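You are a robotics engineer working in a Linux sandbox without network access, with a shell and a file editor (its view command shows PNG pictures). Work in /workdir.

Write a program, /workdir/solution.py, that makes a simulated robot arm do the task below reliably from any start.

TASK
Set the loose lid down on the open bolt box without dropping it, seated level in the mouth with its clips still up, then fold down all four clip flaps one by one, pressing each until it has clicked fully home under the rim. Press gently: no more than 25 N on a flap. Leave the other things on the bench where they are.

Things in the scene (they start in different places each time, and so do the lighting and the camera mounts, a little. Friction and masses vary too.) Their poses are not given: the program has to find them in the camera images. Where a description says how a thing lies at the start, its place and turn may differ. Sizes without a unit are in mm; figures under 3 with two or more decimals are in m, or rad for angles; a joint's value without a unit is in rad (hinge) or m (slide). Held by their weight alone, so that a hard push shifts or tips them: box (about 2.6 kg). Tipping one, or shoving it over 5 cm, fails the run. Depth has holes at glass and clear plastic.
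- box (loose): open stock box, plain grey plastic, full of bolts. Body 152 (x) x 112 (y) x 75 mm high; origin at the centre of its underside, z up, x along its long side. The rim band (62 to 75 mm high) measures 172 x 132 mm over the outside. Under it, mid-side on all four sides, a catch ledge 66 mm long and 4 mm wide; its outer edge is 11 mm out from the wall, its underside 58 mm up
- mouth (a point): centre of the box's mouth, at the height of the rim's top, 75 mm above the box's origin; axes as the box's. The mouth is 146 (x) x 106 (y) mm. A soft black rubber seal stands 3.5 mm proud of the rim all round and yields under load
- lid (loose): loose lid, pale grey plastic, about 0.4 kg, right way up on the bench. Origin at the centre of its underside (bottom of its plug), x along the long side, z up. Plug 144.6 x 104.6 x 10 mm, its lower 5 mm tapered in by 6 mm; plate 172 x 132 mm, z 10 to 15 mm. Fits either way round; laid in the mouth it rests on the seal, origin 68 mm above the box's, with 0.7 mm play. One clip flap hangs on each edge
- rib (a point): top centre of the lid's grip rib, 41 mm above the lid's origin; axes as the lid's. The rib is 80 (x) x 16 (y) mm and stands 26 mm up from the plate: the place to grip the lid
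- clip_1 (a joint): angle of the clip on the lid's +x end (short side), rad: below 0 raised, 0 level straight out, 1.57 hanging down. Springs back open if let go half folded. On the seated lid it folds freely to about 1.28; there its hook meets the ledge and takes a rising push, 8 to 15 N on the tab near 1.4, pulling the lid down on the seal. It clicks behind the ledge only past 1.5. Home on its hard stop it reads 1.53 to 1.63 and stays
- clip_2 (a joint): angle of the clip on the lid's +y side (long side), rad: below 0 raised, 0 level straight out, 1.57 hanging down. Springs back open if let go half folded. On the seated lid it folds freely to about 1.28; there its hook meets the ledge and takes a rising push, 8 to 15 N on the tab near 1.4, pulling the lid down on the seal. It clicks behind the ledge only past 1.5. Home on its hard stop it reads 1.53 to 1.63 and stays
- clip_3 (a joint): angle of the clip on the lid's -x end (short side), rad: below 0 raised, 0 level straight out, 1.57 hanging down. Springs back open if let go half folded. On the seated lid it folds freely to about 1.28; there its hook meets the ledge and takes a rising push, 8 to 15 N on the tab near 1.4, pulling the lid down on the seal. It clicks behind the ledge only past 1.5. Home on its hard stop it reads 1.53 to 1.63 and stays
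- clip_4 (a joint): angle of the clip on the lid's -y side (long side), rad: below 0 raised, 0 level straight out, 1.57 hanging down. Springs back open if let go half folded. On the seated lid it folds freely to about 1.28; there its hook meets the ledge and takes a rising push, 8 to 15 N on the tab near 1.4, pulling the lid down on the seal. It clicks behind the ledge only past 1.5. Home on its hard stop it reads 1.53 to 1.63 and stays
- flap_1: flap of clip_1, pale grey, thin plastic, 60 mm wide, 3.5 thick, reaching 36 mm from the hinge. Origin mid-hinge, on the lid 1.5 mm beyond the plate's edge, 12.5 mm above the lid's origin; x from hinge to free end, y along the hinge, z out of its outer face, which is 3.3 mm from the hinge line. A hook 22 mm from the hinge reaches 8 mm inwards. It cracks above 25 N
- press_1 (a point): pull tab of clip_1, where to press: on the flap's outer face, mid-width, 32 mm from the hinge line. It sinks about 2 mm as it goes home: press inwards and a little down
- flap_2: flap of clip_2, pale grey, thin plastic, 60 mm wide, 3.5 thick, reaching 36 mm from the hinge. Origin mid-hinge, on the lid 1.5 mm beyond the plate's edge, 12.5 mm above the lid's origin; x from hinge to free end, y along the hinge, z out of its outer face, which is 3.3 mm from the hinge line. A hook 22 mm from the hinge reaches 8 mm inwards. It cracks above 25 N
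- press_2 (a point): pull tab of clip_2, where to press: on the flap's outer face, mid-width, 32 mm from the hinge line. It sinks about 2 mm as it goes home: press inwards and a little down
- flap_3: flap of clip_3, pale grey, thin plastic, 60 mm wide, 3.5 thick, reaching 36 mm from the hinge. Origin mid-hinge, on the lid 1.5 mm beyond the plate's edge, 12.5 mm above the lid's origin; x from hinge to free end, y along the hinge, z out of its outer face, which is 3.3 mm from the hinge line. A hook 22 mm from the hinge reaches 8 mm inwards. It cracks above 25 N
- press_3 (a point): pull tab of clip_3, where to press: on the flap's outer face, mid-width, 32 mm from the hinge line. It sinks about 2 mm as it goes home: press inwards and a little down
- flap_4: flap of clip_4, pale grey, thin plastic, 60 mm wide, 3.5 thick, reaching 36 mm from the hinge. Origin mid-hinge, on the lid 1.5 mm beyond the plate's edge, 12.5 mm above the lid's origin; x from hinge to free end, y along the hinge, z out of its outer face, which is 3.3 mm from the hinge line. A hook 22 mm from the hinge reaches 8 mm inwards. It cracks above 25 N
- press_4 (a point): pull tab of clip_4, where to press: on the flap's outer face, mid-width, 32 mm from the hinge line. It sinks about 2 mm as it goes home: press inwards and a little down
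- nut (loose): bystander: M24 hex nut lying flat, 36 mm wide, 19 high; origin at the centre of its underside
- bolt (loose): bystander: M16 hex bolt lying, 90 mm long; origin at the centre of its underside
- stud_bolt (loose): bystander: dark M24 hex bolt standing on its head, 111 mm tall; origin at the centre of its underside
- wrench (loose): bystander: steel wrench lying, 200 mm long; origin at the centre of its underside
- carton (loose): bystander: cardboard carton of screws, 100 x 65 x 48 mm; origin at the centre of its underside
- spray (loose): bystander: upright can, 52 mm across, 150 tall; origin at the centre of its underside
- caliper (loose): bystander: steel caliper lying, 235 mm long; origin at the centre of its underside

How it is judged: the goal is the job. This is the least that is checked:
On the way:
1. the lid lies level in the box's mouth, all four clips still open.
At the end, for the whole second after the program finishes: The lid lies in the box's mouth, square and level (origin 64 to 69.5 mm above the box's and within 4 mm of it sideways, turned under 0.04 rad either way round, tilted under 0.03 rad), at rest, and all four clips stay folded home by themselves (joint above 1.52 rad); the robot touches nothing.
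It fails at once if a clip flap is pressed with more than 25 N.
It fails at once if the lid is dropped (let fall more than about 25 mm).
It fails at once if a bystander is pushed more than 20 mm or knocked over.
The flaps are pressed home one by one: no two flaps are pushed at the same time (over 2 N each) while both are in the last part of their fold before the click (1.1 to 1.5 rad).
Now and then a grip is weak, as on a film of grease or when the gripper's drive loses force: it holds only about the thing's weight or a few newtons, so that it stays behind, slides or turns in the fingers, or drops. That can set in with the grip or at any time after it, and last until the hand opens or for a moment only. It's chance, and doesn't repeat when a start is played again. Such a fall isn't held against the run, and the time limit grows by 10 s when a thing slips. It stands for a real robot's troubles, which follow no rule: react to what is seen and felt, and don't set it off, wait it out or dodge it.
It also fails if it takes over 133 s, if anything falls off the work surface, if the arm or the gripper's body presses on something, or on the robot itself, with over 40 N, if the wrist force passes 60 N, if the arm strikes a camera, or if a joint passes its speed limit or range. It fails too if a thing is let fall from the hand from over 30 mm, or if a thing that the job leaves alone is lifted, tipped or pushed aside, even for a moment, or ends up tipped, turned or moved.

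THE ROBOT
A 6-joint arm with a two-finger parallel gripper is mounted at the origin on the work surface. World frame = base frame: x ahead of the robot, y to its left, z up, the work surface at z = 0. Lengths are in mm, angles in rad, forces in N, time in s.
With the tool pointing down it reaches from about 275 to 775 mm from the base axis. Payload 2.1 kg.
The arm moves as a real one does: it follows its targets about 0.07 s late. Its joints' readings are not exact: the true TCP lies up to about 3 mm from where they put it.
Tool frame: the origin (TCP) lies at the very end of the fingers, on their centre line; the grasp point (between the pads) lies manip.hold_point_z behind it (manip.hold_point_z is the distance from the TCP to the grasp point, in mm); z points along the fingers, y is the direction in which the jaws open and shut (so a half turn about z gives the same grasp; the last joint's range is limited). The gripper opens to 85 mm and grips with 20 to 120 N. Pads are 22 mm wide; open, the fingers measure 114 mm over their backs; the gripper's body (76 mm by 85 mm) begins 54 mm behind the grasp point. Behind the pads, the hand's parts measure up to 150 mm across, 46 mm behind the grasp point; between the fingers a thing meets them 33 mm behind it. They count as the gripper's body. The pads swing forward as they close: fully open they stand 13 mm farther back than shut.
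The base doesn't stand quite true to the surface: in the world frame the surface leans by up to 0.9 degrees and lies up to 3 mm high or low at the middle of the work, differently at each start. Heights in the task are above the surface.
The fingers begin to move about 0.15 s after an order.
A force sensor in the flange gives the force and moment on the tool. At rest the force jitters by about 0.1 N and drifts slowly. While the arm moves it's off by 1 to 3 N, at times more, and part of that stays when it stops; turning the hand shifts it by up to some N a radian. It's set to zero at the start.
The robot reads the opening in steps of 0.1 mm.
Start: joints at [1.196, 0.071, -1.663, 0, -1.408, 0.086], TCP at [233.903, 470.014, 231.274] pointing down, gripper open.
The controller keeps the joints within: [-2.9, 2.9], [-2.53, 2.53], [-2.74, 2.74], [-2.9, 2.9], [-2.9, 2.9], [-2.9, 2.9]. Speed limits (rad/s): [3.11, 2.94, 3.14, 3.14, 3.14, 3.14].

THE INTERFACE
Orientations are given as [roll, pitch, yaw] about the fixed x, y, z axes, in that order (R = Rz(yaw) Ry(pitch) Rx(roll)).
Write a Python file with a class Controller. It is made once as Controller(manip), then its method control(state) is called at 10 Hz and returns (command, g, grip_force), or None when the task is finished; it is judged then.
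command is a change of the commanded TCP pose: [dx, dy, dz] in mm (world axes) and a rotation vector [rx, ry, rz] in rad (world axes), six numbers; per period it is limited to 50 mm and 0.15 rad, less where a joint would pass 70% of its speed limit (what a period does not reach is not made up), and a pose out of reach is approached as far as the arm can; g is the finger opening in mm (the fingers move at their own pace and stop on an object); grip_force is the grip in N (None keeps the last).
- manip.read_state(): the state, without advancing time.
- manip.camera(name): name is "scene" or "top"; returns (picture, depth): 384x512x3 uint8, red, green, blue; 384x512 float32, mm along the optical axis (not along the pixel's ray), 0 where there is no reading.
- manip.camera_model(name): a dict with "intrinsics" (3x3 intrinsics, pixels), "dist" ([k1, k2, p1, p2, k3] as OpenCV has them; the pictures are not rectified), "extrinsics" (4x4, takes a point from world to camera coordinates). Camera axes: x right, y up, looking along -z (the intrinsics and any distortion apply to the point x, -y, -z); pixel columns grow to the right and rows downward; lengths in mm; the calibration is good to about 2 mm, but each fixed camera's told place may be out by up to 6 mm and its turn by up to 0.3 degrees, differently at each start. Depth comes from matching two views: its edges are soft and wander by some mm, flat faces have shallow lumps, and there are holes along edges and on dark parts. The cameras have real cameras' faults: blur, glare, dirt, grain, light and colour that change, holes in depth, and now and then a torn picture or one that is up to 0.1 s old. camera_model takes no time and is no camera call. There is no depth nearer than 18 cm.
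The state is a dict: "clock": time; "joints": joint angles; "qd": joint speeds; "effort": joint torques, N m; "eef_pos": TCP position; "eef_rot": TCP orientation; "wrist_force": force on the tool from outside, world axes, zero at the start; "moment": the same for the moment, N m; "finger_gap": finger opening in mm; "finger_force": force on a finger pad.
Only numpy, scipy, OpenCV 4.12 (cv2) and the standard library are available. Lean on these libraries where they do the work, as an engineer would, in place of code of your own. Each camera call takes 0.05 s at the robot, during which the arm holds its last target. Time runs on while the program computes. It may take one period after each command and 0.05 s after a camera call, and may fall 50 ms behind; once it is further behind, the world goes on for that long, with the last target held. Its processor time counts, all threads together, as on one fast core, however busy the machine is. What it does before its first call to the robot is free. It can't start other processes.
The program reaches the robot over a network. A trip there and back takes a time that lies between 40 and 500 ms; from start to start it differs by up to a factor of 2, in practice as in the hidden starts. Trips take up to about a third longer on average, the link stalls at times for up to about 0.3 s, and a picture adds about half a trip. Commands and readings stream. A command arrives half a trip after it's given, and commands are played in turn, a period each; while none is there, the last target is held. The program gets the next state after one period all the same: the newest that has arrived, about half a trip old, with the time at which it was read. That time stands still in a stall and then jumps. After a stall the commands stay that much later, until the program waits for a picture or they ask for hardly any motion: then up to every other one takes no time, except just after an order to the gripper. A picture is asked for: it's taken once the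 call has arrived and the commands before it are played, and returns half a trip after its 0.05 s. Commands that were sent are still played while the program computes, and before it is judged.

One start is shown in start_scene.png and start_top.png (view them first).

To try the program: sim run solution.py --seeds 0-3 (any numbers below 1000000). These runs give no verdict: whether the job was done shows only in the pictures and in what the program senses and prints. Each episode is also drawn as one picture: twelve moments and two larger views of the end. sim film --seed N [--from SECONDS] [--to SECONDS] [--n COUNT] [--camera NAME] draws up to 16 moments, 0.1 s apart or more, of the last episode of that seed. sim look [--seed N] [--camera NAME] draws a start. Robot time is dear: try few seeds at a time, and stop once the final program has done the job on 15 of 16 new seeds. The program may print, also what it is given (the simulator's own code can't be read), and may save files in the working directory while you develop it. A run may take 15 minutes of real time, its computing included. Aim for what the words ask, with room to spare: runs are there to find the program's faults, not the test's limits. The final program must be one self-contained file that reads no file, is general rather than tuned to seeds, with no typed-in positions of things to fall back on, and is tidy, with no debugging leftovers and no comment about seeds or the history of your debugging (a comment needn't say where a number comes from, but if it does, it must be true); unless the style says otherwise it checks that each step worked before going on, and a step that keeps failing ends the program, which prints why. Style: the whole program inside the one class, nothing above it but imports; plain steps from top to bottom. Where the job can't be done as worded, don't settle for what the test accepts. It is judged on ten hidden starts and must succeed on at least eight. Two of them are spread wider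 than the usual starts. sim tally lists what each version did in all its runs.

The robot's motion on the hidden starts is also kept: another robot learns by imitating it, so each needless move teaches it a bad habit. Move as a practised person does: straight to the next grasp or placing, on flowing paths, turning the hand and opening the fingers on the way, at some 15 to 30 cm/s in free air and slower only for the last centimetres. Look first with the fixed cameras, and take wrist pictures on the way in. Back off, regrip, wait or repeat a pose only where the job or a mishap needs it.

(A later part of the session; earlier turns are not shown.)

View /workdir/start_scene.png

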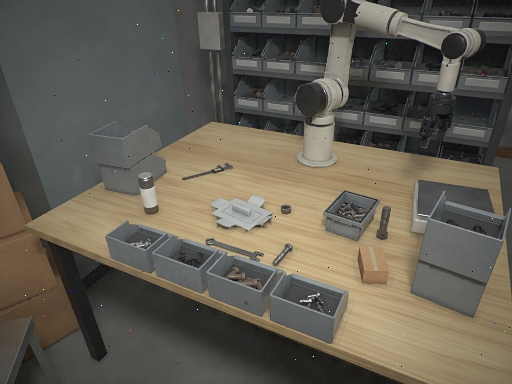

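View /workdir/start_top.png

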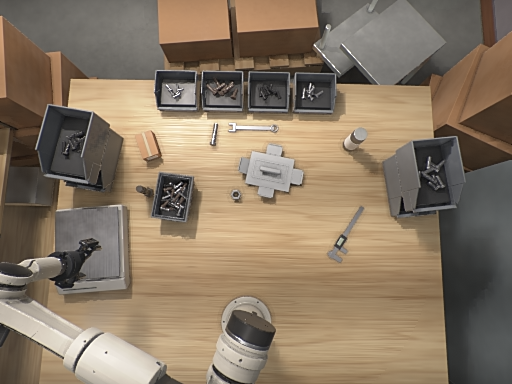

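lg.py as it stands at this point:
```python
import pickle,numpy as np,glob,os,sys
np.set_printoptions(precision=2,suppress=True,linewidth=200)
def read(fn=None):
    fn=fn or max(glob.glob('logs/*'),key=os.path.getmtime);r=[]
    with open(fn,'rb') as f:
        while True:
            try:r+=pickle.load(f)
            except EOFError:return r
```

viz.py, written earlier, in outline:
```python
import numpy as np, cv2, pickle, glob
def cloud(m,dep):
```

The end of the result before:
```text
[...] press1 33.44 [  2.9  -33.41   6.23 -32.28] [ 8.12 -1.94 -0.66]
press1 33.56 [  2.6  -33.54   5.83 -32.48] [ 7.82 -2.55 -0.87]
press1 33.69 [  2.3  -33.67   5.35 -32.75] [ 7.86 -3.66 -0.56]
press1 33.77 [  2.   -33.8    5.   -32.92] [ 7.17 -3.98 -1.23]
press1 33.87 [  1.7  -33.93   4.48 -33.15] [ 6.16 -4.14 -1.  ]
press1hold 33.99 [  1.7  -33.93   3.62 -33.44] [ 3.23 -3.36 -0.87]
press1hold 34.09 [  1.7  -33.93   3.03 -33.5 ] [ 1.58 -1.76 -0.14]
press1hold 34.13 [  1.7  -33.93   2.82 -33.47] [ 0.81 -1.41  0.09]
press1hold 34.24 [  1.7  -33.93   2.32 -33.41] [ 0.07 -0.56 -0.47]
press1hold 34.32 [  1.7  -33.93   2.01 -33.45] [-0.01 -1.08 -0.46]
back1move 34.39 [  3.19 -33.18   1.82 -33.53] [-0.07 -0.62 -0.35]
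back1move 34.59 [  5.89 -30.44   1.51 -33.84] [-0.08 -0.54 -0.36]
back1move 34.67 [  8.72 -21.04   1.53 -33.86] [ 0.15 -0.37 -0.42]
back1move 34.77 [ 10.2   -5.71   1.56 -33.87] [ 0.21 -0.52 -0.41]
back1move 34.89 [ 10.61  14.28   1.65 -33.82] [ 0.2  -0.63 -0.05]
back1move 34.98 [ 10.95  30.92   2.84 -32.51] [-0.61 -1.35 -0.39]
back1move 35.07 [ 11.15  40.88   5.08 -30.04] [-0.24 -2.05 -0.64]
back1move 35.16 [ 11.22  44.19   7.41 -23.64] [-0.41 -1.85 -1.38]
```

```bash
cd /workdir; cat > t5.py <<'E'
from lg import *
import cv2
from scipy.spatial.transform import Rotation as R
from scipy.optimize import least_squares
r=read()
cams=[x for x in r if x[0]=='cam']
o=[]
for x in cams[2:]:
    y0,x0=(140,110) if x[1]=='top' else (150,290)
    o.append(cv2.resize(x[2][0][y0:y0+110,x0:x0+130,::-1],None,fx=5,fy=5,interpolation=cv2.INTER_CUBIC))
cv2.imwrite('pics/F.png',np.vstack([np.hstack(o[:2]),np.hstack(o[2:4])]))
S=[x[2] for x in r if x[0]=='st']
q=np.array([s['joints'] for s in S]);p=np.array([s['eef_pos'] for s in S]);Rm=R.from_euler('xyz',[s['eef_rot'] for s in S])
print(q.min(0),q.max(0))
import itertools
ax=np.eye(3)
for sg in itertools.product((1,-1),repeat=5):
    A=[ax[2],sg[0]*ax[1],sg[1]*ax[1],sg[2]*ax[2],sg[3]*ax[1],sg[4]*ax[2]]
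    Rs=[R.identity(len(q))]
    for i in range(6):Rs.append(Rs[-1]*R.from_rotvec(q[:,i:i+1]*A[i]))
    d=Rs[-1].inv()*Rm;e=(d*d.mean().inv()).magnitude().max()
    if e<.1:
        M=np.concatenate([x.as_matrix() for x in Rs],2).reshape(-1,21)
        c=np.linalg.lstsq(M,p.ravel(),rcond=1e-5)[0];print(sg,e,d.mean().as_rotvec(),c.reshape(7,3),abs(M@c-p.ravel()).max())
E
python3 t5.py
```

View /workdir/pics/F.png

```text
[-0.02 -0.19 -2.09 -0.23 -1.45 -0.95] [ 1.2   0.66 -1.25  0.2  -0.89  1.41]
(1, -1, 1, -1, 1) 9.8850859172251e-16 [0.   0.   3.14] [[  0.     0.   145.52]
 [ -0.     2.89 145.51]
 [ -0.     2.89 346.41]
 [  0.     2.89 252.65]
 [ -0.   -27.01 252.66]
 [ -0.   -27.01 161.63]
 [ -0.     0.   161.62]] 6.821210263296962e-13
```

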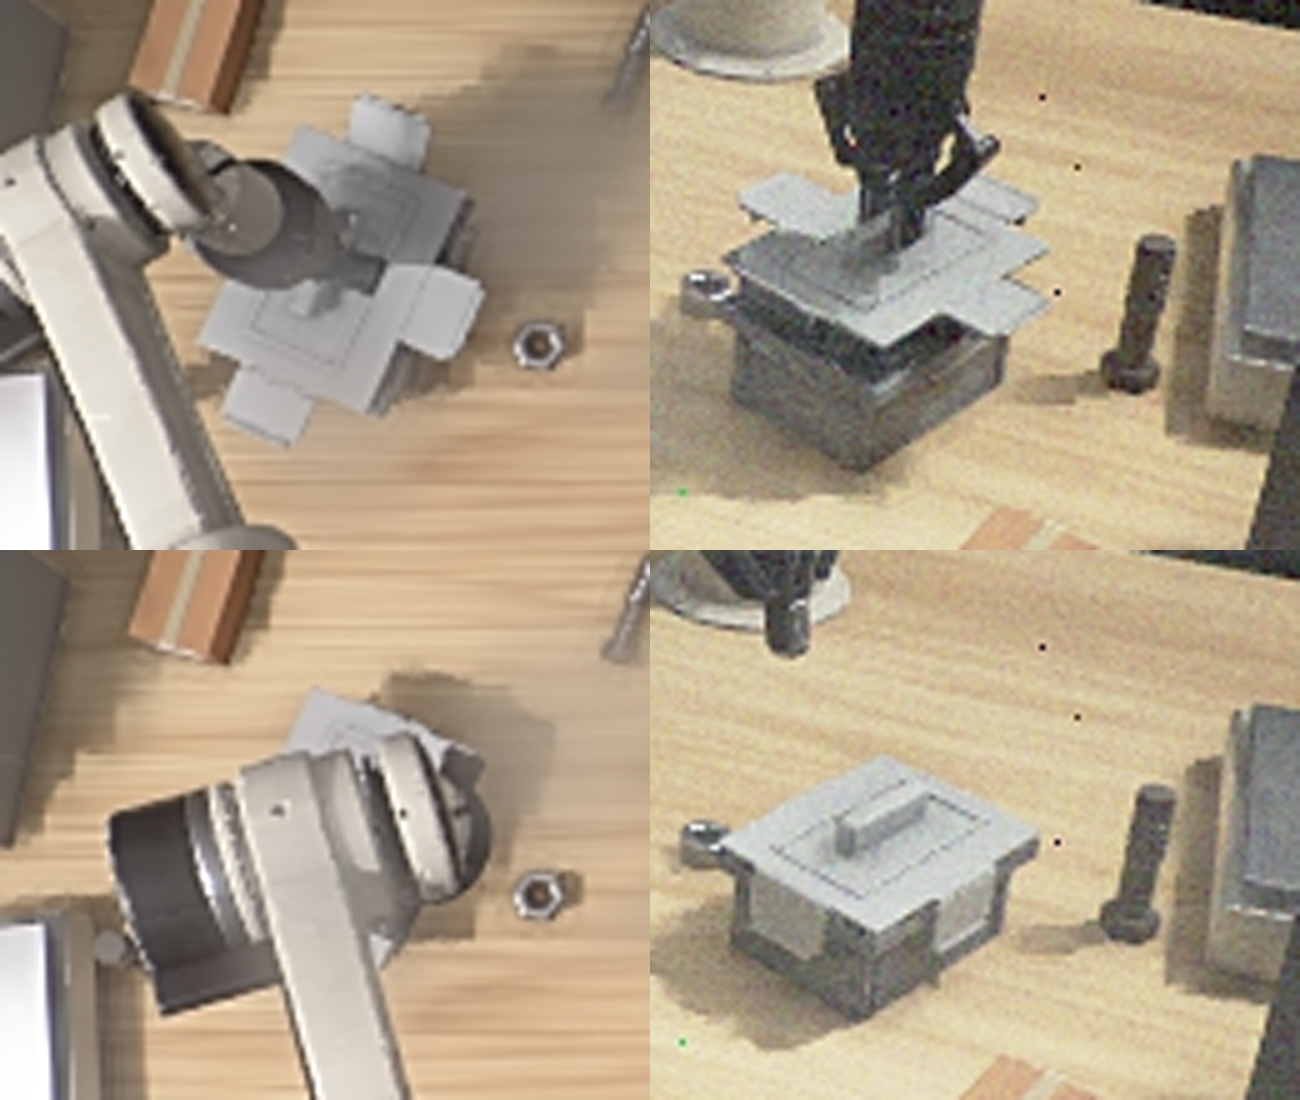

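```bash
cd /workdir; cat > t6.py <<'E'
from lg import *
from scipy.spatial.transform import Rotation as R
r=read()
for k in range(4):
    S=[x[2] for x in r if x[0]=='st' and x[1].startswith('press%d'%k)][10:]
    Ri=R.from_euler('xyz',S[0]['eef_rot']).inv()
    F=Ri.apply([s['wrist_force'] for s in S]);M=Ri.apply([s['moment'] for s in S])
    print(np.linalg.lstsq(np.c_[F[:,0],F[:,0]*0+1],M[:,1]*1000,rcond=None)[0],F.min(0),F.max(0))
E
python3 t6.py
cat > solution.py <<'E'
import itertools

import cv2
import numpy as np
from scipy.optimize import least_squares
from scipy.spatial.transform import Rotation as Rot


class Controller:
    """Puts the lid on the bolt box and clicks its four flaps home.

    The steps are generators that yield one command per period. A pose is [x, y, z, roll, pitch, yaw]
    in the bench frame: the world frame, leant so that the work surface is z = 0. For the hand, zero
    angles mean fingers straight down. The lid's pose is followed by its four flap angles.
    """

    # Lid and box
    HINGE_OUT = (87.5, 67.5, 87.5, 67.5)    # from the lid's centre to each hinge
    HINGE_Z = 80.5                          # hinge height with the lid seated
    SEAT_Z = 68.0                           # lid origin when seated
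    HOVER_Z = 96.0                          # lid origin for the look before seating
    GRIP_Z = 23.0                           # TCP above the lid origin when gripping the rib
    HOOK_OUT = 11.5                         # from the hinge to the fingertip when the hook meets the ledge
    CLICK_TRAVEL = 8.0                      # fingertip travel from there to the click

    # Robot
    SHOULDER_Z, UPPER_ARM, FOREARM, WRIST_TO_TCP = 291.0, 346.4, 505.3, 323.3
    SENSOR_TO_TCP = 180.0
    PAD_HALF_WIDTH = 11.0
    HAND_BLOCKS = ((12, 16, 0, 30), (20, 40, 30, 45), (20, 68, 45, 110), (40, 45, 72, 260))  # half x, half y, from, to
    GRIP_FORCE = 60.0
    PRESS_LIMIT = 19.0

    # Plan-view grid for the coarse search
    CELL = 4.0
    GRID_LOW = np.array([100.0, -640.0])
    GRID_SIZE = (200, 320)

    def __init__(self, manip):
        self.manip = manip
        self.cameras = {}
        pixels = np.mgrid[:384, :512][::-1].reshape(2, -1).T.astype(float)
        for name in ("top", "scene"):
            model = manip.camera_model(name)
            rays = cv2.undistortPoints(pixels[:, None], model["intrinsics"], model["dist"])[:, 0]
            self.cameras[name] = dict(
                K=model["intrinsics"], dist=model["dist"], rays=np.c_[rays, np.ones(len(rays))],
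                told=np.linalg.inv(model["extrinsics"]) @ np.diag([1.0, -1, -1, 1]))
        self.state = None
        self.opening = 85.0
        self.steps = self.job()

    def control(self, state):
        self.stalled = self.state is not None and state["clock"] <= self.state["clock"]
        self.state = state
        try:
            return next(self.steps, None)
        except RuntimeError as reason:
            print("Stopped:", reason)
            return None

    # ------------------------------------------------------------------ the job

    def job(self):
        lid = self.survey()
        self.sent = self.frame(self.state["eef_pos"], Rot.from_euler("xyz", self.state["eef_rot"]))
        self.target = self.hand_pose()
        lookout = self.target.copy()

        for _ in range(4):
            seated = ((yield from self.pick(lid))
                      and (yield from self.bring_over_box())
                      and (yield from self.seat(lid)))
            yield from self.release()
            if seated:
                break
            yield from self.move([(self.raised(lookout[2]), 200), (lookout, 280)])
            lid = self.find_lid_again()
        else:
            raise RuntimeError("the lid could not be seated in four tries")

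        open_flaps, tries = self.flap_order(), np.zeros(4)
        while open_flaps:
            side = open_flaps.pop(0)
            tries[side] += 1
            if tries[side] > 3:
                raise RuntimeError("a flap did not stay home in three presses")
            clicked = yield from self.close_flap(side)
            if not (clicked and open_flaps):
                yield from self.hold(2)
                open_flaps += [s for s in self.flaps_seen_open() if s not in open_flaps]
        print("Done: the lid is seated and its four flaps are home.")

    def survey(self):
        """Find the bench, the box, the lid and what stands around them. Returns the lid's pose."""
        for _ in range(4):
            views = self.look()
            self.level_cameras(views)
            box, lid = self.spot_box(views), self.spot_lid(views)
            lid[2:5] = 0
            box_images, lid_images = self.box_images(views), self.lid_images(views, lid)
            boxes, lids, matches = [], [], []
            for name in self.cameras:
                for found, (pose, match) in (
                        (boxes, self.fit(self.box_parts, box, [10, 10, 0, 0, 0, 0.1], {name: box_images[name]})),
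                        (lids, self.fit(self.lid_parts, lid, [10, 10, 0, 0, 0] + [0.1] * 5, {name: lid_images[name]}))):
                    found.append(pose)
                    matches.append(match)
            box_gap, lid_gap = boxes[0] - boxes[1], lids[0] - lids[1]
            if (min(matches) > 0.5 and np.linalg.norm(box_gap[:2] - lid_gap[:2]) < 10
                    and max(abs(box_gap[5]), abs(lid_gap[5])) < 0.04):
                break
        else:
            raise RuntimeError("the two cameras do not agree on a box and a lid")

        # Each camera's told place is a little out: move both so that they see the box at their mean.
        self.box = np.mean(boxes, axis=0)
        for camera, seen in zip(self.cameras.values(), boxes):
            camera["pose"] = self.matrix(self.box) @ np.linalg.inv(self.matrix(seen)) @ camera["pose"]
        self.obstacles = self.standing_things(views)
        return np.mean(lids, axis=0)

    def pick(self, lid):
        """Grip the lid's rib. Returns whether it is between the pads."""
        grasp = self.nearest_turn(np.r_[self.apply(self.matrix(lid), [0, 0, self.GRIP_Z]), lid[3:6]])
        up = self.matrix(lid)[:3, 2]
        near = grasp + np.r_[28 * up, 0, 0, 0]
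        above = grasp + np.r_[70 * up, 0, 0, 0]
        above[2] = max(above[2], self.tallest(self.target, above, 85) + 30)
        self.opening = 44.0
        poses = self.path([(above, 280), (near, 200), (grasp, 80)])
        yield from self.follow(poses[:-2])
        self.opening = 0.0
        yield from self.follow(poses[-2:])
        yield from self.wait(lambda: self.state["finger_gap"] < 20 and self.state["finger_force"] > 20)
        if not self.holding():
            print("The fingers missed the rib.")
        return self.holding()

    def bring_over_box(self):
        """Carry the lid to just above the mouth. Returns whether it is still in the hand."""
        hover = self.nearest_turn(self.box + [0, 0, self.HOVER_Z + self.GRIP_Z, 0, 0, 0])
        height = max(hover[2] + 10, self.target[2] + 40, self.tallest(self.target, hover, 142) + self.GRIP_Z + 25)
        for pose in self.path([(self.raised(height), 180), (np.r_[hover[:2], height, hover[3:]], 250), (hover, 100)]):
            yield self.command(pose)
            if not self.holding():
                print("The lid slipped out of the hand.")
                return False
        yield from self.hold(2)
        return True

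    def seat(self, lid):
        """Line the held lid up with the mouth by sight and lower it by feel. Returns whether it is seated."""
        mouth = self.nearest_turn(self.box + [0, 0, self.SEAT_Z, 0, 0, 0])
        for _ in range(3):
            held, match = self.see_held_lid(lid)
            yield from self.hold(1)
            if not self.holding():
                print("The lid slipped out of the hand.")
                return False
            if match > 0.55:
                break
        else:
            print("The lid in the hand could not be made out.")
            mouth[2] += 10
            yield from self.move([(self.raised(mouth[2] + self.GRIP_Z + 5), 40)])
            return False

        # Small tilts and sags are within the cameras' error: the grip itself is the better guide for those.
        sag = held[2] - self.HOVER_Z
        held[2] -= sag * (abs(sag) < 4)
        held[4] *= abs(held[4]) > 0.03
        goal = self.pose(self.matrix(mouth) @ np.linalg.inv(self.matrix(held)) @ self.matrix(self.target))
        goal[5] = self.target[5] + mouth[5] - held[5]
        rest = self.wrench()
        yield from self.move([(goal + [0, 0, 20, 0, 0, 0], 60), (goal + [0, 0, 11, 0, 0, 0], 50)], blend=2)

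        for _ in range(6):
            load = self.wrench() - rest
            while load[2] < 5 and self.target[2] > goal[2] - 7:
                give = np.clip(0.03 * load[:2], -0.4, 0.4)
                down = 0.8 if self.target[2] > goal[2] + 5 else 0.4
                yield self.command(self.target + np.r_[give, -down, 0, 0, 0] * (not self.stalled))
                load = self.wrench() - rest
            yield from self.hold(3)
            load, hand = self.wrench() - rest, self.hand_pose()
            if not self.holding() or load[2] < 4:
                print("The lid gave way in the fingers.")
                return False

            # On the seal the lid is borne all round; caught on the rim it is borne at one edge.
            lever = np.array([0, 0, -(self.SENSOR_TO_TCP + self.GRIP_Z - 8)])
            moment = 1000 * load[3:] - np.cross(lever, load[:3])
            borne_at = np.array([-moment[1], moment[0]]) / load[2]
            proud = hand[2] - goal[2]
            print("  seat", load[:3], borne_at, proud)  #DBG
            if proud < 1 or (proud < 4 and np.linalg.norm(borne_at) < 35):
                across = self.matrix(hand)[:2, 1]
                self.box[:2] += across * (across @ (hand[:2] - self.box[:2]))
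                self.box[5] = hand[5]
                return True
            away = -borne_at / np.linalg.norm(borne_at) * np.clip(0.6 * proud, 1.5, 4)
            eased = self.raised(hand[2] + 1.5)
            yield from self.move([(eased, 20), (eased + np.r_[away, 0, 0, 0, 0], 20)], blend=1)
            yield from self.hold(5)
        print("The lid stays caught on the rim.")
        return False

    def release(self):
        self.opening = 34.0
        yield from self.wait(lambda: self.state["finger_gap"] > 22)
        if self.state["finger_gap"] < 22:
            raise RuntimeError("the fingers did not open")

    def find_lid_again(self):
        """After a mishap: find the lid wherever and however it lies, and the box if it has shifted."""
        for _ in range(4):
            views = self.look()
            lid = self.spot_lid(views)
            lid, match = self.fit(self.lid_parts, lid, [10, 10, 4, 0.04, 0.04] + [0.1] * 5, self.lid_images(views, lid))
            print("  again", lid, match)  #DBG
            if match > 0.5:
                break
        else:
            raise RuntimeError("the lid cannot be found again")
        if self.matrix(lid)[2, 2] < 0.6:
            raise RuntimeError("the lid stands too steeply to be gripped by its rib")
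        if lid[2] < 5 and max(abs(lid[3:5])) < 0.04:
            lid[2:5] = 0
        images = self.box_images(views)
        for name, image in images.items():
            for part in self.project(name, self.lid_parts(lid)):
                cv2.fillConvexPoly(image, cv2.convexHull(part.round().astype(np.int32)), np.nan)
        box, match = self.fit(self.box_parts, self.box, [3, 3, 0, 0, 0, 0.02], images)
        print("  box again", box - self.box, match)  #DBG
        if match > 0.6:
            self.box = box
        return lid

    def flap_order(self):
        """Round the box, starting at the end nearer the robot, which the hand already faces."""
        return [0, 1, 2, 3] if self.outward(0)[:2] @ self.box[:2] < 0 else [2, 3, 0, 1]

    def close_flap(self, side):
        """Fold one flap down with the shut fingertips and press it home. Returns whether the click was felt."""
        outward = self.outward(side)
        tip_at = self.choose_stance(side)
        arc = [tip_at(*point) for point in self.FOLD_ARC]
        legs = [(self.raised(arc[0][2]), 150), (arc[0], 200)] + [(pose, 90) for pose in arc[1:-1]] + [(arc[-1], 45)]
        free = []
        for pose in self.path(legs, blend=3)[:-1]:
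            if pose[2] > arc[0][2] - 10:
                self.opening = 0.0
            yield self.command(pose)

        # The hand's turn shifts the force reading, so its zero is taken as the flap folds freely.
        out, height = self.FOLD_ARC[-1]
        hinge = tip_at(0, 0)[:3]
        push, peak, hook, clicked = 0.0, 0.0, None, False
        for _ in range(150):
            felt_out, force = (self.hand_pose()[:3] - hinge) @ outward, self.wrench()[:3]
            if hook is None and (self.hand_pose()[2] > hinge[2] - 22 or len(free) < 3):
                free = free[-3:] + [force]
            else:
                force = force - np.mean(free, axis=0)
                push = force @ outward
                peak = max(peak, push)
                if hook is None and push > 3.5:
                    hook = felt_out + 0.5
                clicked = peak > 4.5 and push < 0.55 * peak and felt_out < hook - 0.5 * self.CLICK_TRAVEL
                print("   P", side, "%.2f %.2f" % (out, felt_out), push.round(1), force[2].round(1))  #DBG2
                if clicked or np.linalg.norm(force) > self.PRESS_LIMIT or out < (-2 if hook is None else hook - 20):
                    break
            advance = np.clip((self.PRESS_LIMIT + 3 - push) / 30, 0.1, 0.75) * (not self.stalled)
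            out, height = out - advance, max(height - 0.6 * advance, -41)
            yield self.command(tip_at(out, height))
        print("  flap", side, "hook", hook, "end %.1f %.1f peak %.1f" % (felt_out, out, peak), clicked)  #DBG
        if clicked:
            self.box[:3] += outward * (felt_out + self.CLICK_TRAVEL - self.HOOK_OUT)
            yield from self.hold(1)
        else:
            print("No click was felt on a flap.")
        yield from self.move([(tip_at(out + 9, height + 4), 60), (tip_at(16 if clicked else 44, -10), 150),
                              (tip_at(12 if clicked else 44, self.FOLD_ARC[0][1]), 200)], blend=3)
        return clicked

    FOLD_ARC = ((-5, 44), (9, 33), (18, 24), (23, 13), (24, -15), (21, -26.5))

    def choose_stance(self, side):
        """Pick the hand's lean and place along a flap so that it stays in reach and clear of other things.

        Returns a function from the fingertips' inner edge (out from the hinge, above it) to the hand's pose.
        """
        outward = self.outward(side)
        along = np.cross([0, 0, 1], outward)
        hinge = self.box[:3] + self.HINGE_OUT[side] * outward + [0, 0, self.HINGE_Z]
        others = self.obstacles[np.linalg.norm(self.obstacles[:, :2] - hinge[:2], axis=1) < 180]
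        others = others[(abs(self.apply(np.linalg.inv(self.matrix(self.box)), others)[:, :2]) > [102, 82]).any(axis=1)]
        others = np.concatenate([others * [1, 1, share] for share in (1, 0.85, 0.7, 0.55, 0.4)])

        def stance(lean, roll, shift):
            pose = np.r_[hinge + shift * along, roll, lean, self.box[5] + side * np.pi / 2]
            pose[:3] += self.PAD_HALF_WIDTH * self.matrix(pose)[:3, 0]
            pose = self.nearest_turn(pose)
            return lambda out, height: pose + np.r_[out * outward + [0, 0, height], 0, 0, 0]

        def room(tip_at):
            poses = [tip_at(*point) for point in self.FOLD_ARC[2:] + ((5, -38),)]
            return min(min(self.hand_clearance(p, others), 845 - self.stretch(p)) for p in poses)

        options = sorted(itertools.product((0.2, 0.12, 0.05), (0, -0.15, 0.15, -0.3, 0.3), (0, -14, 14)),
                         key=lambda o: 0.2 - o[0] + 0.7 * abs(o[1]) + 0.01 * abs(o[2]))
        rooms = []
        for option in options:
            rooms.append(room(stance(*option)))
            if rooms[-1] > 14:
                break
        print("  stance", options[np.argmax(rooms)], "%.0f" % max(rooms))  #DBG
        return stance(*options[np.argmax(rooms)])

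    def flaps_seen_open(self):
        """A flap that is not home springs up again, where the depth pictures show it."""
        views = self.look()
        points = np.concatenate([self.cloud(name, views)[self.pale(name, views)] for name in views])
        points = points[(points[:, 2] > self.HINGE_Z) & (points[:, 2] < self.HINGE_Z + 36)] - self.box[:3]
        counts = []
        for side in range(4):
            out = points @ self.outward(side) - self.HINGE_OUT[side]
            counts.append(np.sum((out > 12) & (out < 42) & (abs(points @ self.outward(side + 1)) < 28)))
        print("  open", counts)  #DBG
        return [side for side in range(4) if counts[side] > 12]

    # ------------------------------------------------------------------ moving and feeling

    def command(self, pose):
        """The command that takes the hand's target to a pose."""
        old, new = self.sent, self.bench @ self.matrix(pose) @ np.diag([1.0, -1, -1, 1])
        self.sent, self.target = new, np.array(pose, float)
        turn = Rot.from_matrix(new[:3, :3] @ old[:3, :3].T).as_rotvec()
        return np.r_[new[:3, 3] - old[:3, 3], turn], self.opening, self.GRIP_FORCE

    def path(self, legs, blend=4):
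        """One pose per period along legs of (pose, mm/s), with the corners rounded over `blend` periods."""
        poses, times = [self.target], [0.0]
        for end, speed in legs:
            for pose in np.linspace(poses[-1], end, 9)[1:]:
                step = pose - poses[-1]
                times.append(times[-1] + max(np.linalg.norm(step[:3]) / speed, np.linalg.norm(step[3:]) / 1.3,
                                             abs(self.elbow(pose) - self.elbow(poses[-1])) / 1.3, 1e-4))
                poses.append(pose)
        ticks = np.arange(2 - blend, np.ceil(10 * times[-1]) + blend) / 10
        return np.transpose([np.convolve(np.interp(ticks, times, column), np.ones(blend) / blend, "valid")
                             for column in np.transpose(poses)])

    def follow(self, poses):
        for pose in poses:
            yield self.command(pose)

    def move(self, legs, blend=4):
        yield from self.follow(self.path(legs, blend))

    def hold(self, periods):
        yield from self.follow([self.target] * periods)

    def wait(self, done, periods=16):
        for _ in range(periods):
            if done():
                return
            yield self.command(self.target)

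    def raised(self, z):
        return np.r_[self.target[:2], z, self.target[3:]]

    def nearest_turn(self, pose):
        """The pose or its half turn, whichever the last joint gets to more easily."""
        def effort(halves):
            yaw = pose[5] + halves * np.pi
            last_joint = abs(np.arctan2(pose[1], pose[0]) - yaw)
            return abs(yaw - self.target[5]) + 0.2 * last_joint + 10 * (last_joint > 2.5)
        halves = min(range(-3, 4), key=effort)
        return np.r_[pose[:3], pose[3:5] * (-1.0) ** halves, pose[5] + halves * np.pi]

    def stretch(self, pose):
        """Distance from the shoulder to the wrist."""
        return np.linalg.norm(self.apply(self.matrix(pose), [0, 0, self.WRIST_TO_TCP]) - [0, 0, self.SHOULDER_Z])

    def elbow(self, pose):
        a, b = self.UPPER_ARM, self.FOREARM
        return np.arccos(np.clip((self.stretch(pose) ** 2 - a * a - b * b) / (2 * a * b), -1, 1))

    def hand_pose(self):
        hand = self.frame(self.state["eef_pos"], Rot.from_euler("xyz", self.state["eef_rot"]))
        return self.pose(np.linalg.inv(self.bench) @ hand @ np.diag([1.0, -1, -1, 1]))

    def wrench(self):
        return np.r_[self.state["wrist_force"], self.state["moment"]]

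    def holding(self):
        return 11 < self.state["finger_gap"] < 20

    def outward(self, side):
        angle = self.box[5] + side * np.pi / 2
        return np.array([np.cos(angle), np.sin(angle), 0])

    # ------------------------------------------------------------------ keeping clear

    def standing_things(self, views):
        """Points on everything that stands on the bench, leaving out the arm."""
        points = self.cloud("top", views)
        arm = (points[:, 2] > 170) & (self.distance_to_line(points, np.zeros(3), self.state["eef_pos"]) < 200)
        arm = cv2.dilate(arm.reshape(384, 512).astype(np.uint8), np.ones((11, 11))).ravel() > 0
        solid = cv2.medianBlur(points[:, 2].reshape(384, 512).astype(np.float32), 3).ravel() > 25
        return points[solid & ~arm & (points[:, 2] > 25) & (np.linalg.norm(points[:, :2], axis=1) > 250)]

    def tallest(self, start, end, radius):
        return self.obstacles[self.distance_to_line(self.obstacles, start, end) < radius, 2].max(initial=0)

    def hand_clearance(self, pose, points):
        x, y, z = self.apply(np.linalg.inv(self.matrix(pose)), points).T
        gaps = [np.maximum([abs(x) - half_x, abs(y) - half_y, np.maximum(low - z, z - high)], 0)
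                for half_x, half_y, low, high in self.HAND_BLOCKS]
        return np.linalg.norm(gaps, axis=1).min(initial=100)

    @staticmethod
    def distance_to_line(points, start, end):
        offsets, line = points[:, :2] - start[:2], end[:2] - start[:2]
        share = np.clip(offsets @ line / (line @ line + 1e-6), 0, 1)
        return np.linalg.norm(offsets - share[:, None] * line, axis=1)

    # ------------------------------------------------------------------ seeing

    def look(self):
        """Both cameras. Warmth (red over blue) tells wood from grey plastic whatever the shadows."""
        views = {}
        for name in self.cameras:
            picture, depth = self.manip.camera(name)
            red, green, blue = cv2.split(picture.astype(np.float32) + 8)
            views[name] = dict(warmth=np.log(red / blue), light=np.log(green), depth=depth)
        return views

    def cloud(self, name, views):
        """A point for each pixel; those without depth are put far below the bench."""
        camera, depth = self.cameras[name], views[name]["depth"].ravel()
        points = self.apply(camera["pose"], camera["rays"] * depth[:, None])
        points[depth <= 0] = -1e4
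        return points

    def project(self, name, points):
        camera = self.cameras[name]
        local = self.apply(np.linalg.inv(camera["pose"]), points.reshape(-1, 3))
        pixels = cv2.projectPoints(local, np.zeros(3), np.zeros(3), camera["K"], camera["dist"])[0]
        return pixels.reshape(*points.shape[:-1], 2)

    def level_cameras(self, views):
        """Set the bench frame from the surface both cameras see, and refer each camera to that surface."""
        middle = np.array([550.0, 0, 0])
        planes = []
        for name, camera in self.cameras.items():
            camera["pose"] = camera["told"]
            points = self.cloud(name, views)[::5] - middle
            points = points[(abs(points + [80, 0, 0]) < [320, 450, 30]).all(axis=1)]
            terms, near = np.c_[points[:, :2], np.ones(len(points))], slice(None)
            for band in (15, 10, 7, 7, 7):
                plane = np.linalg.lstsq(terms[near], points[near, 2], rcond=None)[0]
                near = abs(terms @ plane - points[:, 2]) < band
            planes.append(plane)
        *leans, lean = [Rot.from_rotvec([p[1], -p[0], 0]) for p in planes + [np.mean(planes, axis=0)]]
        self.bench = self.frame(middle - lean.apply(middle), lean)
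        for camera, plane, own in zip(self.cameras.values(), planes, leans):
            told = camera["told"]
            place = self.apply(np.linalg.inv(self.bench), told[:3, 3])
            place[2] = own.inv().apply(told[:3, 3] - middle - [0, 0, plane[2]])[2]
            camera["pose"] = self.frame(place, own.inv() * Rot.from_matrix(told[:3, :3]))

    def pale(self, name, views):
        """Pixels that are greyer than the wood and not much darker."""
        wood = abs(self.cloud(name, views)[:, 2]) < 5
        warmth, light = views[name]["warmth"].ravel(), views[name]["light"].ravel()
        return (warmth < 0.55 * np.median(warmth[wood])) & (light > np.median(light[wood]) - 0.45)

    def spot_box(self, views):
        """Rough pose of the box: a ring at the rim's height with lower ground inside and out."""
        def template(x, y):
            out = np.maximum(x - 86, y - 66)
            return (out < 0) & (out > -12), (out > 6) & (out < 26) | (out < -26)
        points = self.cloud("top", views)
        x, y, yaw = self.search(points, points[:, 2] > 58, template)
        return np.array([x, y, 0, 0, 0, yaw])

    def spot_lid(self, views):
        """Rough pose of the lid: a pale, raised plate with four flaps."""
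        def template(x, y):
            out = np.minimum.reduce([np.maximum(x - a, y - b) for a, b in ((86, 66), (120, 30), (30, 100))])
            return (out < 0) & (out > -25), (out > 3) & (out < 22)
        points, pale = self.cloud("top", views), self.pale("top", views)
        x, y, yaw = self.search(points, 0.75 * pale + 0.25 * (points[:, 2] > 7), template)
        plate = Rot.from_euler("z", -yaw).apply(points[pale] - [x, y, 0])
        plate = plate[(abs(plate[:, :2]) < [72, 52]).all(axis=1) & (abs(plate[:, :2]) > [48, 16]).any(axis=1)]
        slope_x, slope_y, z = np.linalg.lstsq(np.c_[plate[:, :2], np.ones(len(plate))], plate[:, 2], rcond=None)[0]
        lid = np.array([x, y, z, np.arctan(slope_y), -np.arctan(slope_x), yaw] + [-0.35] * 4)
        lid[:3] = self.apply(self.matrix(lid), [0, 0, -15])
        return lid

    def search(self, points, values, template):
        """Best place and yaw within reach for a template in the plan view of the points' values."""
        cells = np.floor((points[:, :2] - self.GRID_LOW) / self.CELL).astype(int)
        keep = ((cells >= 0) & (cells < self.GRID_SIZE)).all(axis=1) & (points[:, 2] > -30)
        index = np.ravel_multi_index(cells[keep].T, self.GRID_SIZE)
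        total, count = (cv2.GaussianBlur(np.bincount(index, weights, np.prod(self.GRID_SIZE))
                                         .reshape(self.GRID_SIZE).astype(np.float32), (5, 5), 0.6)
                        for weights in (values[keep], None))
        plan = total / (count + 1e-3)
        places = self.GRID_LOW + self.CELL * (np.indices(self.GRID_SIZE).transpose(1, 2, 0) + 0.5)
        in_reach = (abs(np.linalg.norm(places, axis=2) - 525) < 250).astype(np.uint8)
        x, y = np.mgrid[-36:37, -36:37] * self.CELL
        results = []
        for yaw in np.arange(-np.pi / 2, np.pi / 2, np.pi / 30):
            c, s = np.cos(yaw), np.sin(yaw)
            wanted, unwanted = template(abs(c * x + s * y), abs(c * y - s * x))
            scores = cv2.filter2D(plan, -1, wanted / wanted.sum() - unwanted / unwanted.sum())
            _, score, _, (column, row) = cv2.minMaxLoc(scores, in_reach)
            results.append((score, *places[row, column], yaw))
        return max(results)[1:]

    def see_held_lid(self, lid):
        """Pose of the lid in the hand. It may have slid or pitched between the pads, but not rolled."""
        views = self.look()
        guess = np.r_[self.target - [0, 0, self.GRIP_Z, 0, 0, 0], [-0.35] * 4]
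        images = self.lid_images(views, guess)
        for name, image in images.items():
            arm = (self.cloud(name, views)[:, 2] > guess[2] + 55).reshape(image.shape)
            holes = cv2.erode((views[name]["depth"] <= 0).astype(np.uint8), np.ones((3, 3)))
            image[cv2.dilate(arm | holes, np.ones((5, 5))) > 0] = np.nan
        best = None
        for slid, pitched in ((0, 0), (10, 0), (5, 0.2), (5, -0.2)):
            start = guess + np.r_[0, 0, -slid, 0, pitched, np.zeros(5)]
            result = self.fit(self.lid_parts, start, [8, 8, 3, 0, 0.02, 0.01] + [0.1] * 4, images)
            print("  held", result[0] - guess, result[1])  #DBG
            best = result if best is None or result[1] > best[1] else best
            if best[1] > 0.75:
                break
        return best

    def box_images(self, views):
        """Images that are low on the box and high on the wood."""
        return {name: 1.5 * view["warmth"] + 0.5 * view["light"] for name, view in views.items()}

    def lid_images(self, views, lid):
        """Images that are low on the lid and high on whatever is warmer or darker."""
        plate = np.array(list(itertools.product((-70, -50, 0, 50, 70), (-50, -35, 35, 50), [15])))
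        spots, images = self.apply(self.matrix(lid), plate), {}
        for name, view in views.items():
            column, row = np.clip(self.project(name, spots).round().astype(int), 0, [511, 383]).T
            warmer = view["warmth"] - np.median(view["warmth"][row, column])
            darker = np.percentile(view["light"][row, column], 65) - view["light"]
            images[name] = np.minimum(np.maximum(warmer / 0.4, darker / 0.9), 1.3).astype(np.float32)
        return images

    def box_parts(self, box):
        """Corners of the rim band and of the body."""
        rim = itertools.product((-86, 86), (-66, 66), (62, 75))
        body = itertools.product((-76, 76), (-56, 56), (0, 62))
        return self.apply(self.matrix(box), [list(rim), list(body)])

    def lid_parts(self, lid):
        """Corners of the plate's top face and of the flaps' outer faces."""
        parts = [list(itertools.product((-86, 86), (-66, 66), [15]))]
        flap = np.array(list(itertools.product((-2, 39), (-30, 30), [3.0])))
        turns = Rot.from_euler("yz", np.c_[lid[6:], np.arange(4) * np.pi / 2]).as_matrix()
        for out, turn in zip(self.HINGE_OUT, turns):
            parts.append(flap @ turn.T + [out * turn[1, 1], -out * turn[0, 1], 12.5])
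        return self.apply(self.matrix(lid), parts)

    def fit(self, parts_of, guess, spread, images):
        """Fit a model's outline to the edges in the images; a spread of 0 fixes that parameter.

        Returns the pose and the share of the visible outline that lies on an edge.
        """
        pose, spread = np.array(guess, float), np.array(spread, float)
        free = spread > 0

        def misfit(values):
            pose[free] = values
            parts = parts_of(pose)
            terms = [0.4 * (pose - guess)[free] / spread[free]]
            for name, (weights, normals, seen, _) in edges.items():
                gaps = (weights @ self.project(name, parts).reshape(-1, 2) * normals).sum(axis=1) - seen
                blur = np.clip(gaps, -1, 1).sum() / (len(gaps) + 10)    # blur shifts a whole outline in or out
                terms.append(gaps - blur)
            return np.concatenate(terms)

        for reach in (4.0, 2.5, 1.5, 1.5):
            edges = {name: self.find_edges(name, image, parts_of(pose), reach) for name, image in images.items()}
            pose[free] = least_squares(misfit, pose[free], x_scale=spread[free], loss="cauchy",
                                       f_scale=0.25 * reach, max_nfev=5).x
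        on_edge = np.concatenate([edge[3] for edge in edges.values()])
        return pose, on_edge.sum() / max(len(on_edge), 40)

    def find_edges(self, name, image, parts, reach):
        """Where the image rises across the parts' outline, within `reach` pixels. NaN hides a sample."""
        corners = self.project(name, parts).astype(np.float32)
        weights, normals = self.outline(corners)
        samples = weights @ corners.reshape(-1, 2)
        steps = np.arange(-reach - 0.75, reach + 0.76, 0.25)
        across = samples[:, None] + steps[:, None] * normals[:, None]
        along = normals[:, None, ::-1] * [1, -1]
        profile = np.mean([cv2.remap(image, (across + s * along).astype(np.float32), None, cv2.INTER_LINEAR)
                           for s in (-0.7, 0, 0.7)], axis=0)
        visible = np.isfinite(profile).all(axis=1)
        rise, steps = np.nan_to_num(profile[:, 6:] - profile[:, :-6]), steps[3:-3]
        peak = np.argmax(rise * (1 - 0.4 * (steps / reach) ** 2), axis=1)
        strength = rise[np.arange(len(rise)), peak]
        crest = np.maximum(rise - 0.6 * strength[:, None], 0) * (abs(steps - steps[peak, None]) < 1.1) + 1e-9
        offset = crest @ steps / crest.sum(axis=1)
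        good = visible & (strength > 0.15)
        seen = (samples * normals).sum(axis=1) + offset
        return weights[good], normals[good], seen[good], (good & (abs(offset) < 0.9))[visible]

    @staticmethod
    def outline(corners):
        """Samples on the joint outline of convex parts, as weights on their corners, and outward normals."""
        hulls = [cv2.convexHull(part) for part in corners]
        weights, normals = [], []
        for k, part in enumerate(corners):
            ring = cv2.convexHull(part, returnPoints=False)[:, 0]
            for i, j in zip(ring, np.roll(ring, -1)):
                edge = part[j] - part[i]
                length = np.linalg.norm(edge)
                for share in np.arange(1.5, length - 1.4, 1.5) / length:
                    normal = np.array([edge[1], -edge[0]]) / length
                    probe = (part[i] + share * edge + normal).tolist()
                    if all(cv2.pointPolygonTest(hull, probe, True) < -1 for hull in hulls[:k] + hulls[k + 1:]):
                        weight = np.zeros(corners.shape[:2])
                        weight[k, [i, j]] = 1 - share, share
                        weights.append(weight.ravel())
                        normals.append(normal)
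        return np.array(weights), np.array(normals)

    # ------------------------------------------------------------------ frames

    @staticmethod
    def frame(position, rotation):
        matrix = np.eye(4)
        matrix[:3, :3], matrix[:3, 3] = rotation.as_matrix(), position
        return matrix

    def matrix(self, pose):
        return self.frame(pose[:3], Rot.from_euler("xyz", pose[3:6]))

    @staticmethod
    def pose(matrix):
        return np.r_[matrix[:3, 3], Rot.from_matrix(matrix[:3, :3]).as_euler("xyz")]

    @staticmethod
    def apply(matrix, points):
        return np.asarray(points) @ matrix[:3, :3].T + matrix[:3, 3]
E
cat > t7.py <<'E'
from viz import *
import time
from solution import Controller
np.set_printoptions(precision=3,suppress=True,linewidth=200)
class M:
    def __init__(s,d,k): s.d=d;s.k=k;s.n=0
    def camera_model(s,n): return s.d[n+'_m']
    def camera(s,n): s.n+=1;return s.d[n][s.k]
for i in range(8):
    d=load(i);c=Controller(M(d,0));c.state=d['st'];t=time.time();l=c.survey();c.target=c.hand_pose()
    print(c.box,l[:6],c.manip.n,time.time()-t,c.tallest(c.target,l,85),c.tallest(l,c.box,142))
    for k in range(4):c.choose_stance(k)
E
python3 t7.py
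```

```text
[  193.81 -1647.66] [10.65  5.65 -0.85] [19.4   6.98  2.65]
[191.1  104.53] [ 0.09 -1.23  0.6 ] [8.66 0.1  3.92]
[  193.04 -1898.18] [ 2.35  5.81 -0.89] [11.25  7.01  2.53]
[ 183.81 -189.2 ] [-9.07 -1.51 -2.95] [0.42 0.25 1.02]
[487.48  261.595   0.      0.      0.     -0.393] [512.537 -50.382   0.      0.      0.      0.691] 2 0.3479743003845215 85.23420602186775 79.90525308099109
  stance (0.2, 0, 0) 100
  stance (0.12, 0, 14) 15
  stance (0.2, 0, 0) 28
  stance (0.2, 0, 0) 100
[ 476.249 -153.495    0.       0.       0.       0.066] [575.501 102.577   0.      0.      0.     -1.186] 2 0.31923437118530273 110.24844355153868 83.01454944924512
  stance (0.2, 0, 0) 68
  stance (0.2, 0, 0) 96
  stance (0.2, 0, 0) 100
  stance (0.2, 0, 0) 46
[ 606.734 -238.373    0.       0.       0.       0.358] [465.219 269.211   0.      0.      0.      1.269] 2 0.2983405590057373 111.26956846266035 79.80496562100734
  stance (0.2, 0, 0) 37
  stance (0.2, 0, 0) 100
  stance (0.2, 0, 0) 76
  stance (0.12, 0.3, -14) 14
[527.179 253.418   0.      0.      0.     -0.33 ] [ 463.662 -260.357    0.       0.       0.       0.661] 2 0.30857229232788086 83.8322290216231 78.35454083564173
  stance (0.2, 0, 0) 53
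  stance (0.2, 0.15, 0) 15
  stance (0.2, 0, 0) 39
  stance (0.2, 0, 0) 100
[557.07  166.221   0.      0.      0.     -0.333] [562.038 -92.738   0.      0.      0.     -1.532] 2 0.3154416084289551 84.99543434404359 79.34140909241637
  stance (0.2, 0, 0) 96
  stance (0.2, 0, 0) 52
  stance (0.2, 0, 0) 97
  stance (0.2, 0, 0) 43
[645.02  189.184   0.      0.      0.     -0.101] [ 572.252 -175.989    0.       0.       0.       0.099] 2 0.3303687572479248 112.43969353208308 82.56762221916415
  stance (0.05, 0, 0) 18
  stance (0.12, 0, 0) 15
  stance (0.2, 0, 0) 100
  stance (0.2, 0, 0) 80
[ 560.984 -247.321    0.       0.       0.      -0.221] [560.333 277.829   0.      0.      0.     -0.483] 2 0.3225386142730713 112.26166465434403 143.61737966198348
  stance (0.12, 0, 0) 14
  stance (0.2, 0, 0) 93
  stance (0.2, 0, 0) 100
  stance (0.2, 0, 0) 27
[ 568.512 -181.576    0.       0.       0.      -0.172] [509.139 233.865   0.      0.      0.      0.865] 2 0.3172035217285156 111.93023884220634 81.20363387460134
  stance (0.05, -0.3, 0) 13
  stance (0.2, 0, 0) 73
  stance (0.2, 0, 0) 100
  stance (0.2, 0, 0) 43
```

```bash
cd /workdir; sed -i 's/SENSOR_TO_TCP = 180.0/SENSOR_TO_TCP = 193.0/' solution.py; cat >> t7.py <<'E'
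R=[]
for i in range(8):
    d=load(i);c=Controller(M(d,0));c.state=d['st'];l=c.survey()
    a=np.zeros((480,500,3),np.uint8)
    for p in c.obstacles[np.argsort(c.obstacles[:,2])]:
        col=cv2.applyColorMap(np.uint8([[min(p[2]*1.6,255)]]),cv2.COLORMAP_TURBO)[0,0].tolist()
        cv2.circle(a,(int(250-(p[1]-c.box[1])),int(280-(p[0]-c.box[0]))),1,col,-1)
    R.append(a)
cv2.imwrite('pics/F.png',np.vstack([np.hstack(R[:4]),np.hstack(R[4:])]))
E
python3 t7.py >/dev/null
cat > mk.sh <<'E'
cat solution.py wrap.txt $1 > dev.py
E
sh mk.sh; sim run dev.py --seeds 1-3 > out.txt; grep -v '   P' out.txt
```

View /workdir/pics/F.png

```text
seed 1: ran (38.68 s, 0.28 s of it while the program computed)
  peaks (forces smoothed over 0.04 s; joint_speed as a share of its limit): {'wrist_N': 11.89, 'joint_speed': 0.5}
  printed:
    log logs/0014dbb8.pkl
      held [-2.095  3.854 -1.221  0.     0.02  -0.006 -0.233  0.28  -0.157  0.016] 0.9081632653061225
      seat [-2.459  0.818 13.809] [2.024 0.083] 0.5922684295900069
      stance (0.2, 0, 0) 100
      flap 2 hook 9.974839375393424 end 5.1 2.6 peak 6.8 True
      stance (0.05, 0.3, -14) 15
      flap 3 hook 9.70593997220087 end 5.6 3.4 peak 5.9 True
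      stance (0.2, 0, 0) 22
      flap 0 hook 11.97183371307445 end 6.6 4.3 peak 7.2 True
      stance (0.2, 0, 0) 100
      flap 1 hook 10.956673070967215 end 6.8 4.2 peak 5.8 True
      open [np.int64(0), np.int64(0), np.int64(0), np.int64(0)]
    Done: the lid is seated and its four flaps are home.
seed 2: ran (51.58 s, 0.4 s of it while the program computed)
  peaks (forces smoothed over 0.04 s; joint_speed as a share of its limit): {'wrist_N': 12.56, 'joint_speed': 0.6}
  printed:
    log logs/00436f39.pkl
    The lid slipped out of the hand.
      again [ 463.509 -256.13     3.616   -0.001    0.006    0.657   -0.171   -0.12    -0.399   -0.392] 0.8565022421524664
      box again [-0.045  0.076  0.     0.     0.    -0.002] 0.9615384615384616
      held [-2.983  3.791  1.353  0.    -0.002 -0.008  0.198  0.092 -0.102  0.22 ] 0.9847328244274809
      seat [ 5.439 -3.622 13.217] [-56.82   10.677] 0.9078904481775822
      stance (0.2, 0, 0) 42
      flap 2 hook 11.4444908222098 end 6.2 3.1 peak 7.3 True
      stance (0.2, 0, 0) 100
      flap 3 hook 8.879298890179212 end 3.9 0.6 peak 5.4 True
      stance (0.2, 0, 0) 54
      flap 0 hook 10.754778788817369 end 6.3 3.7 peak 6.5 True
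      stance (0.2, 0.15, 0) 14
      flap 1 hook 10.81035744614048 end 4.9 2.4 peak 6.3 True
      open [np.int64(0), np.int64(1), np.int64(0), np.int64(0)]
    Done: the lid is seated and its four flaps are home.
seed 3: ran (38.25 s, 0.29 s of it while the program computed)
  peaks (forces smoothed over 0.04 s; joint_speed as a share of its limit): {'wrist_N': 12.94, 'joint_speed': 0.49}
  printed:
    log logs/00213da7.pkl
      held [ 6.498  0.2   -1.541  0.     0.01   0.003  0.034  0.008  0.403  0.04 ] 0.9285714285714286
      seat [-3.449  1.011 14.041] [0.653 7.743] -0.35625615881413353
      stance (0.2, 0, 0) 100
      flap 2 hook 12.818127077900217 end 8.1 5.8 peak 6.5 True
      stance (0.2, 0, 0) 48
      flap 3 hook 9.201290057345895 end 4.9 2.8 peak 6.8 True
      stance (0.05, -0.15, 14) 14
      flap 0 hook 10.141892133892144 end 5.6 3.4 peak 7.1 True
      stance (0.2, 0, 0) 96
      flap 1 hook 10.610652944255904 end 6.0 3.9 peak 6.0 True
      open [np.int64(0), np.int64(0), np.int64(0), np.int64(0)]
    Done: the lid is seated and its four flaps are home.
seed 1 drawn, picture: /workdir/pics/film_12_1.png
seed 2 drawn, picture: /workdir/pics/film_12_2.png
seed 3 drawn, picture: /workdir/pics/film_12_3.png
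3 run
```

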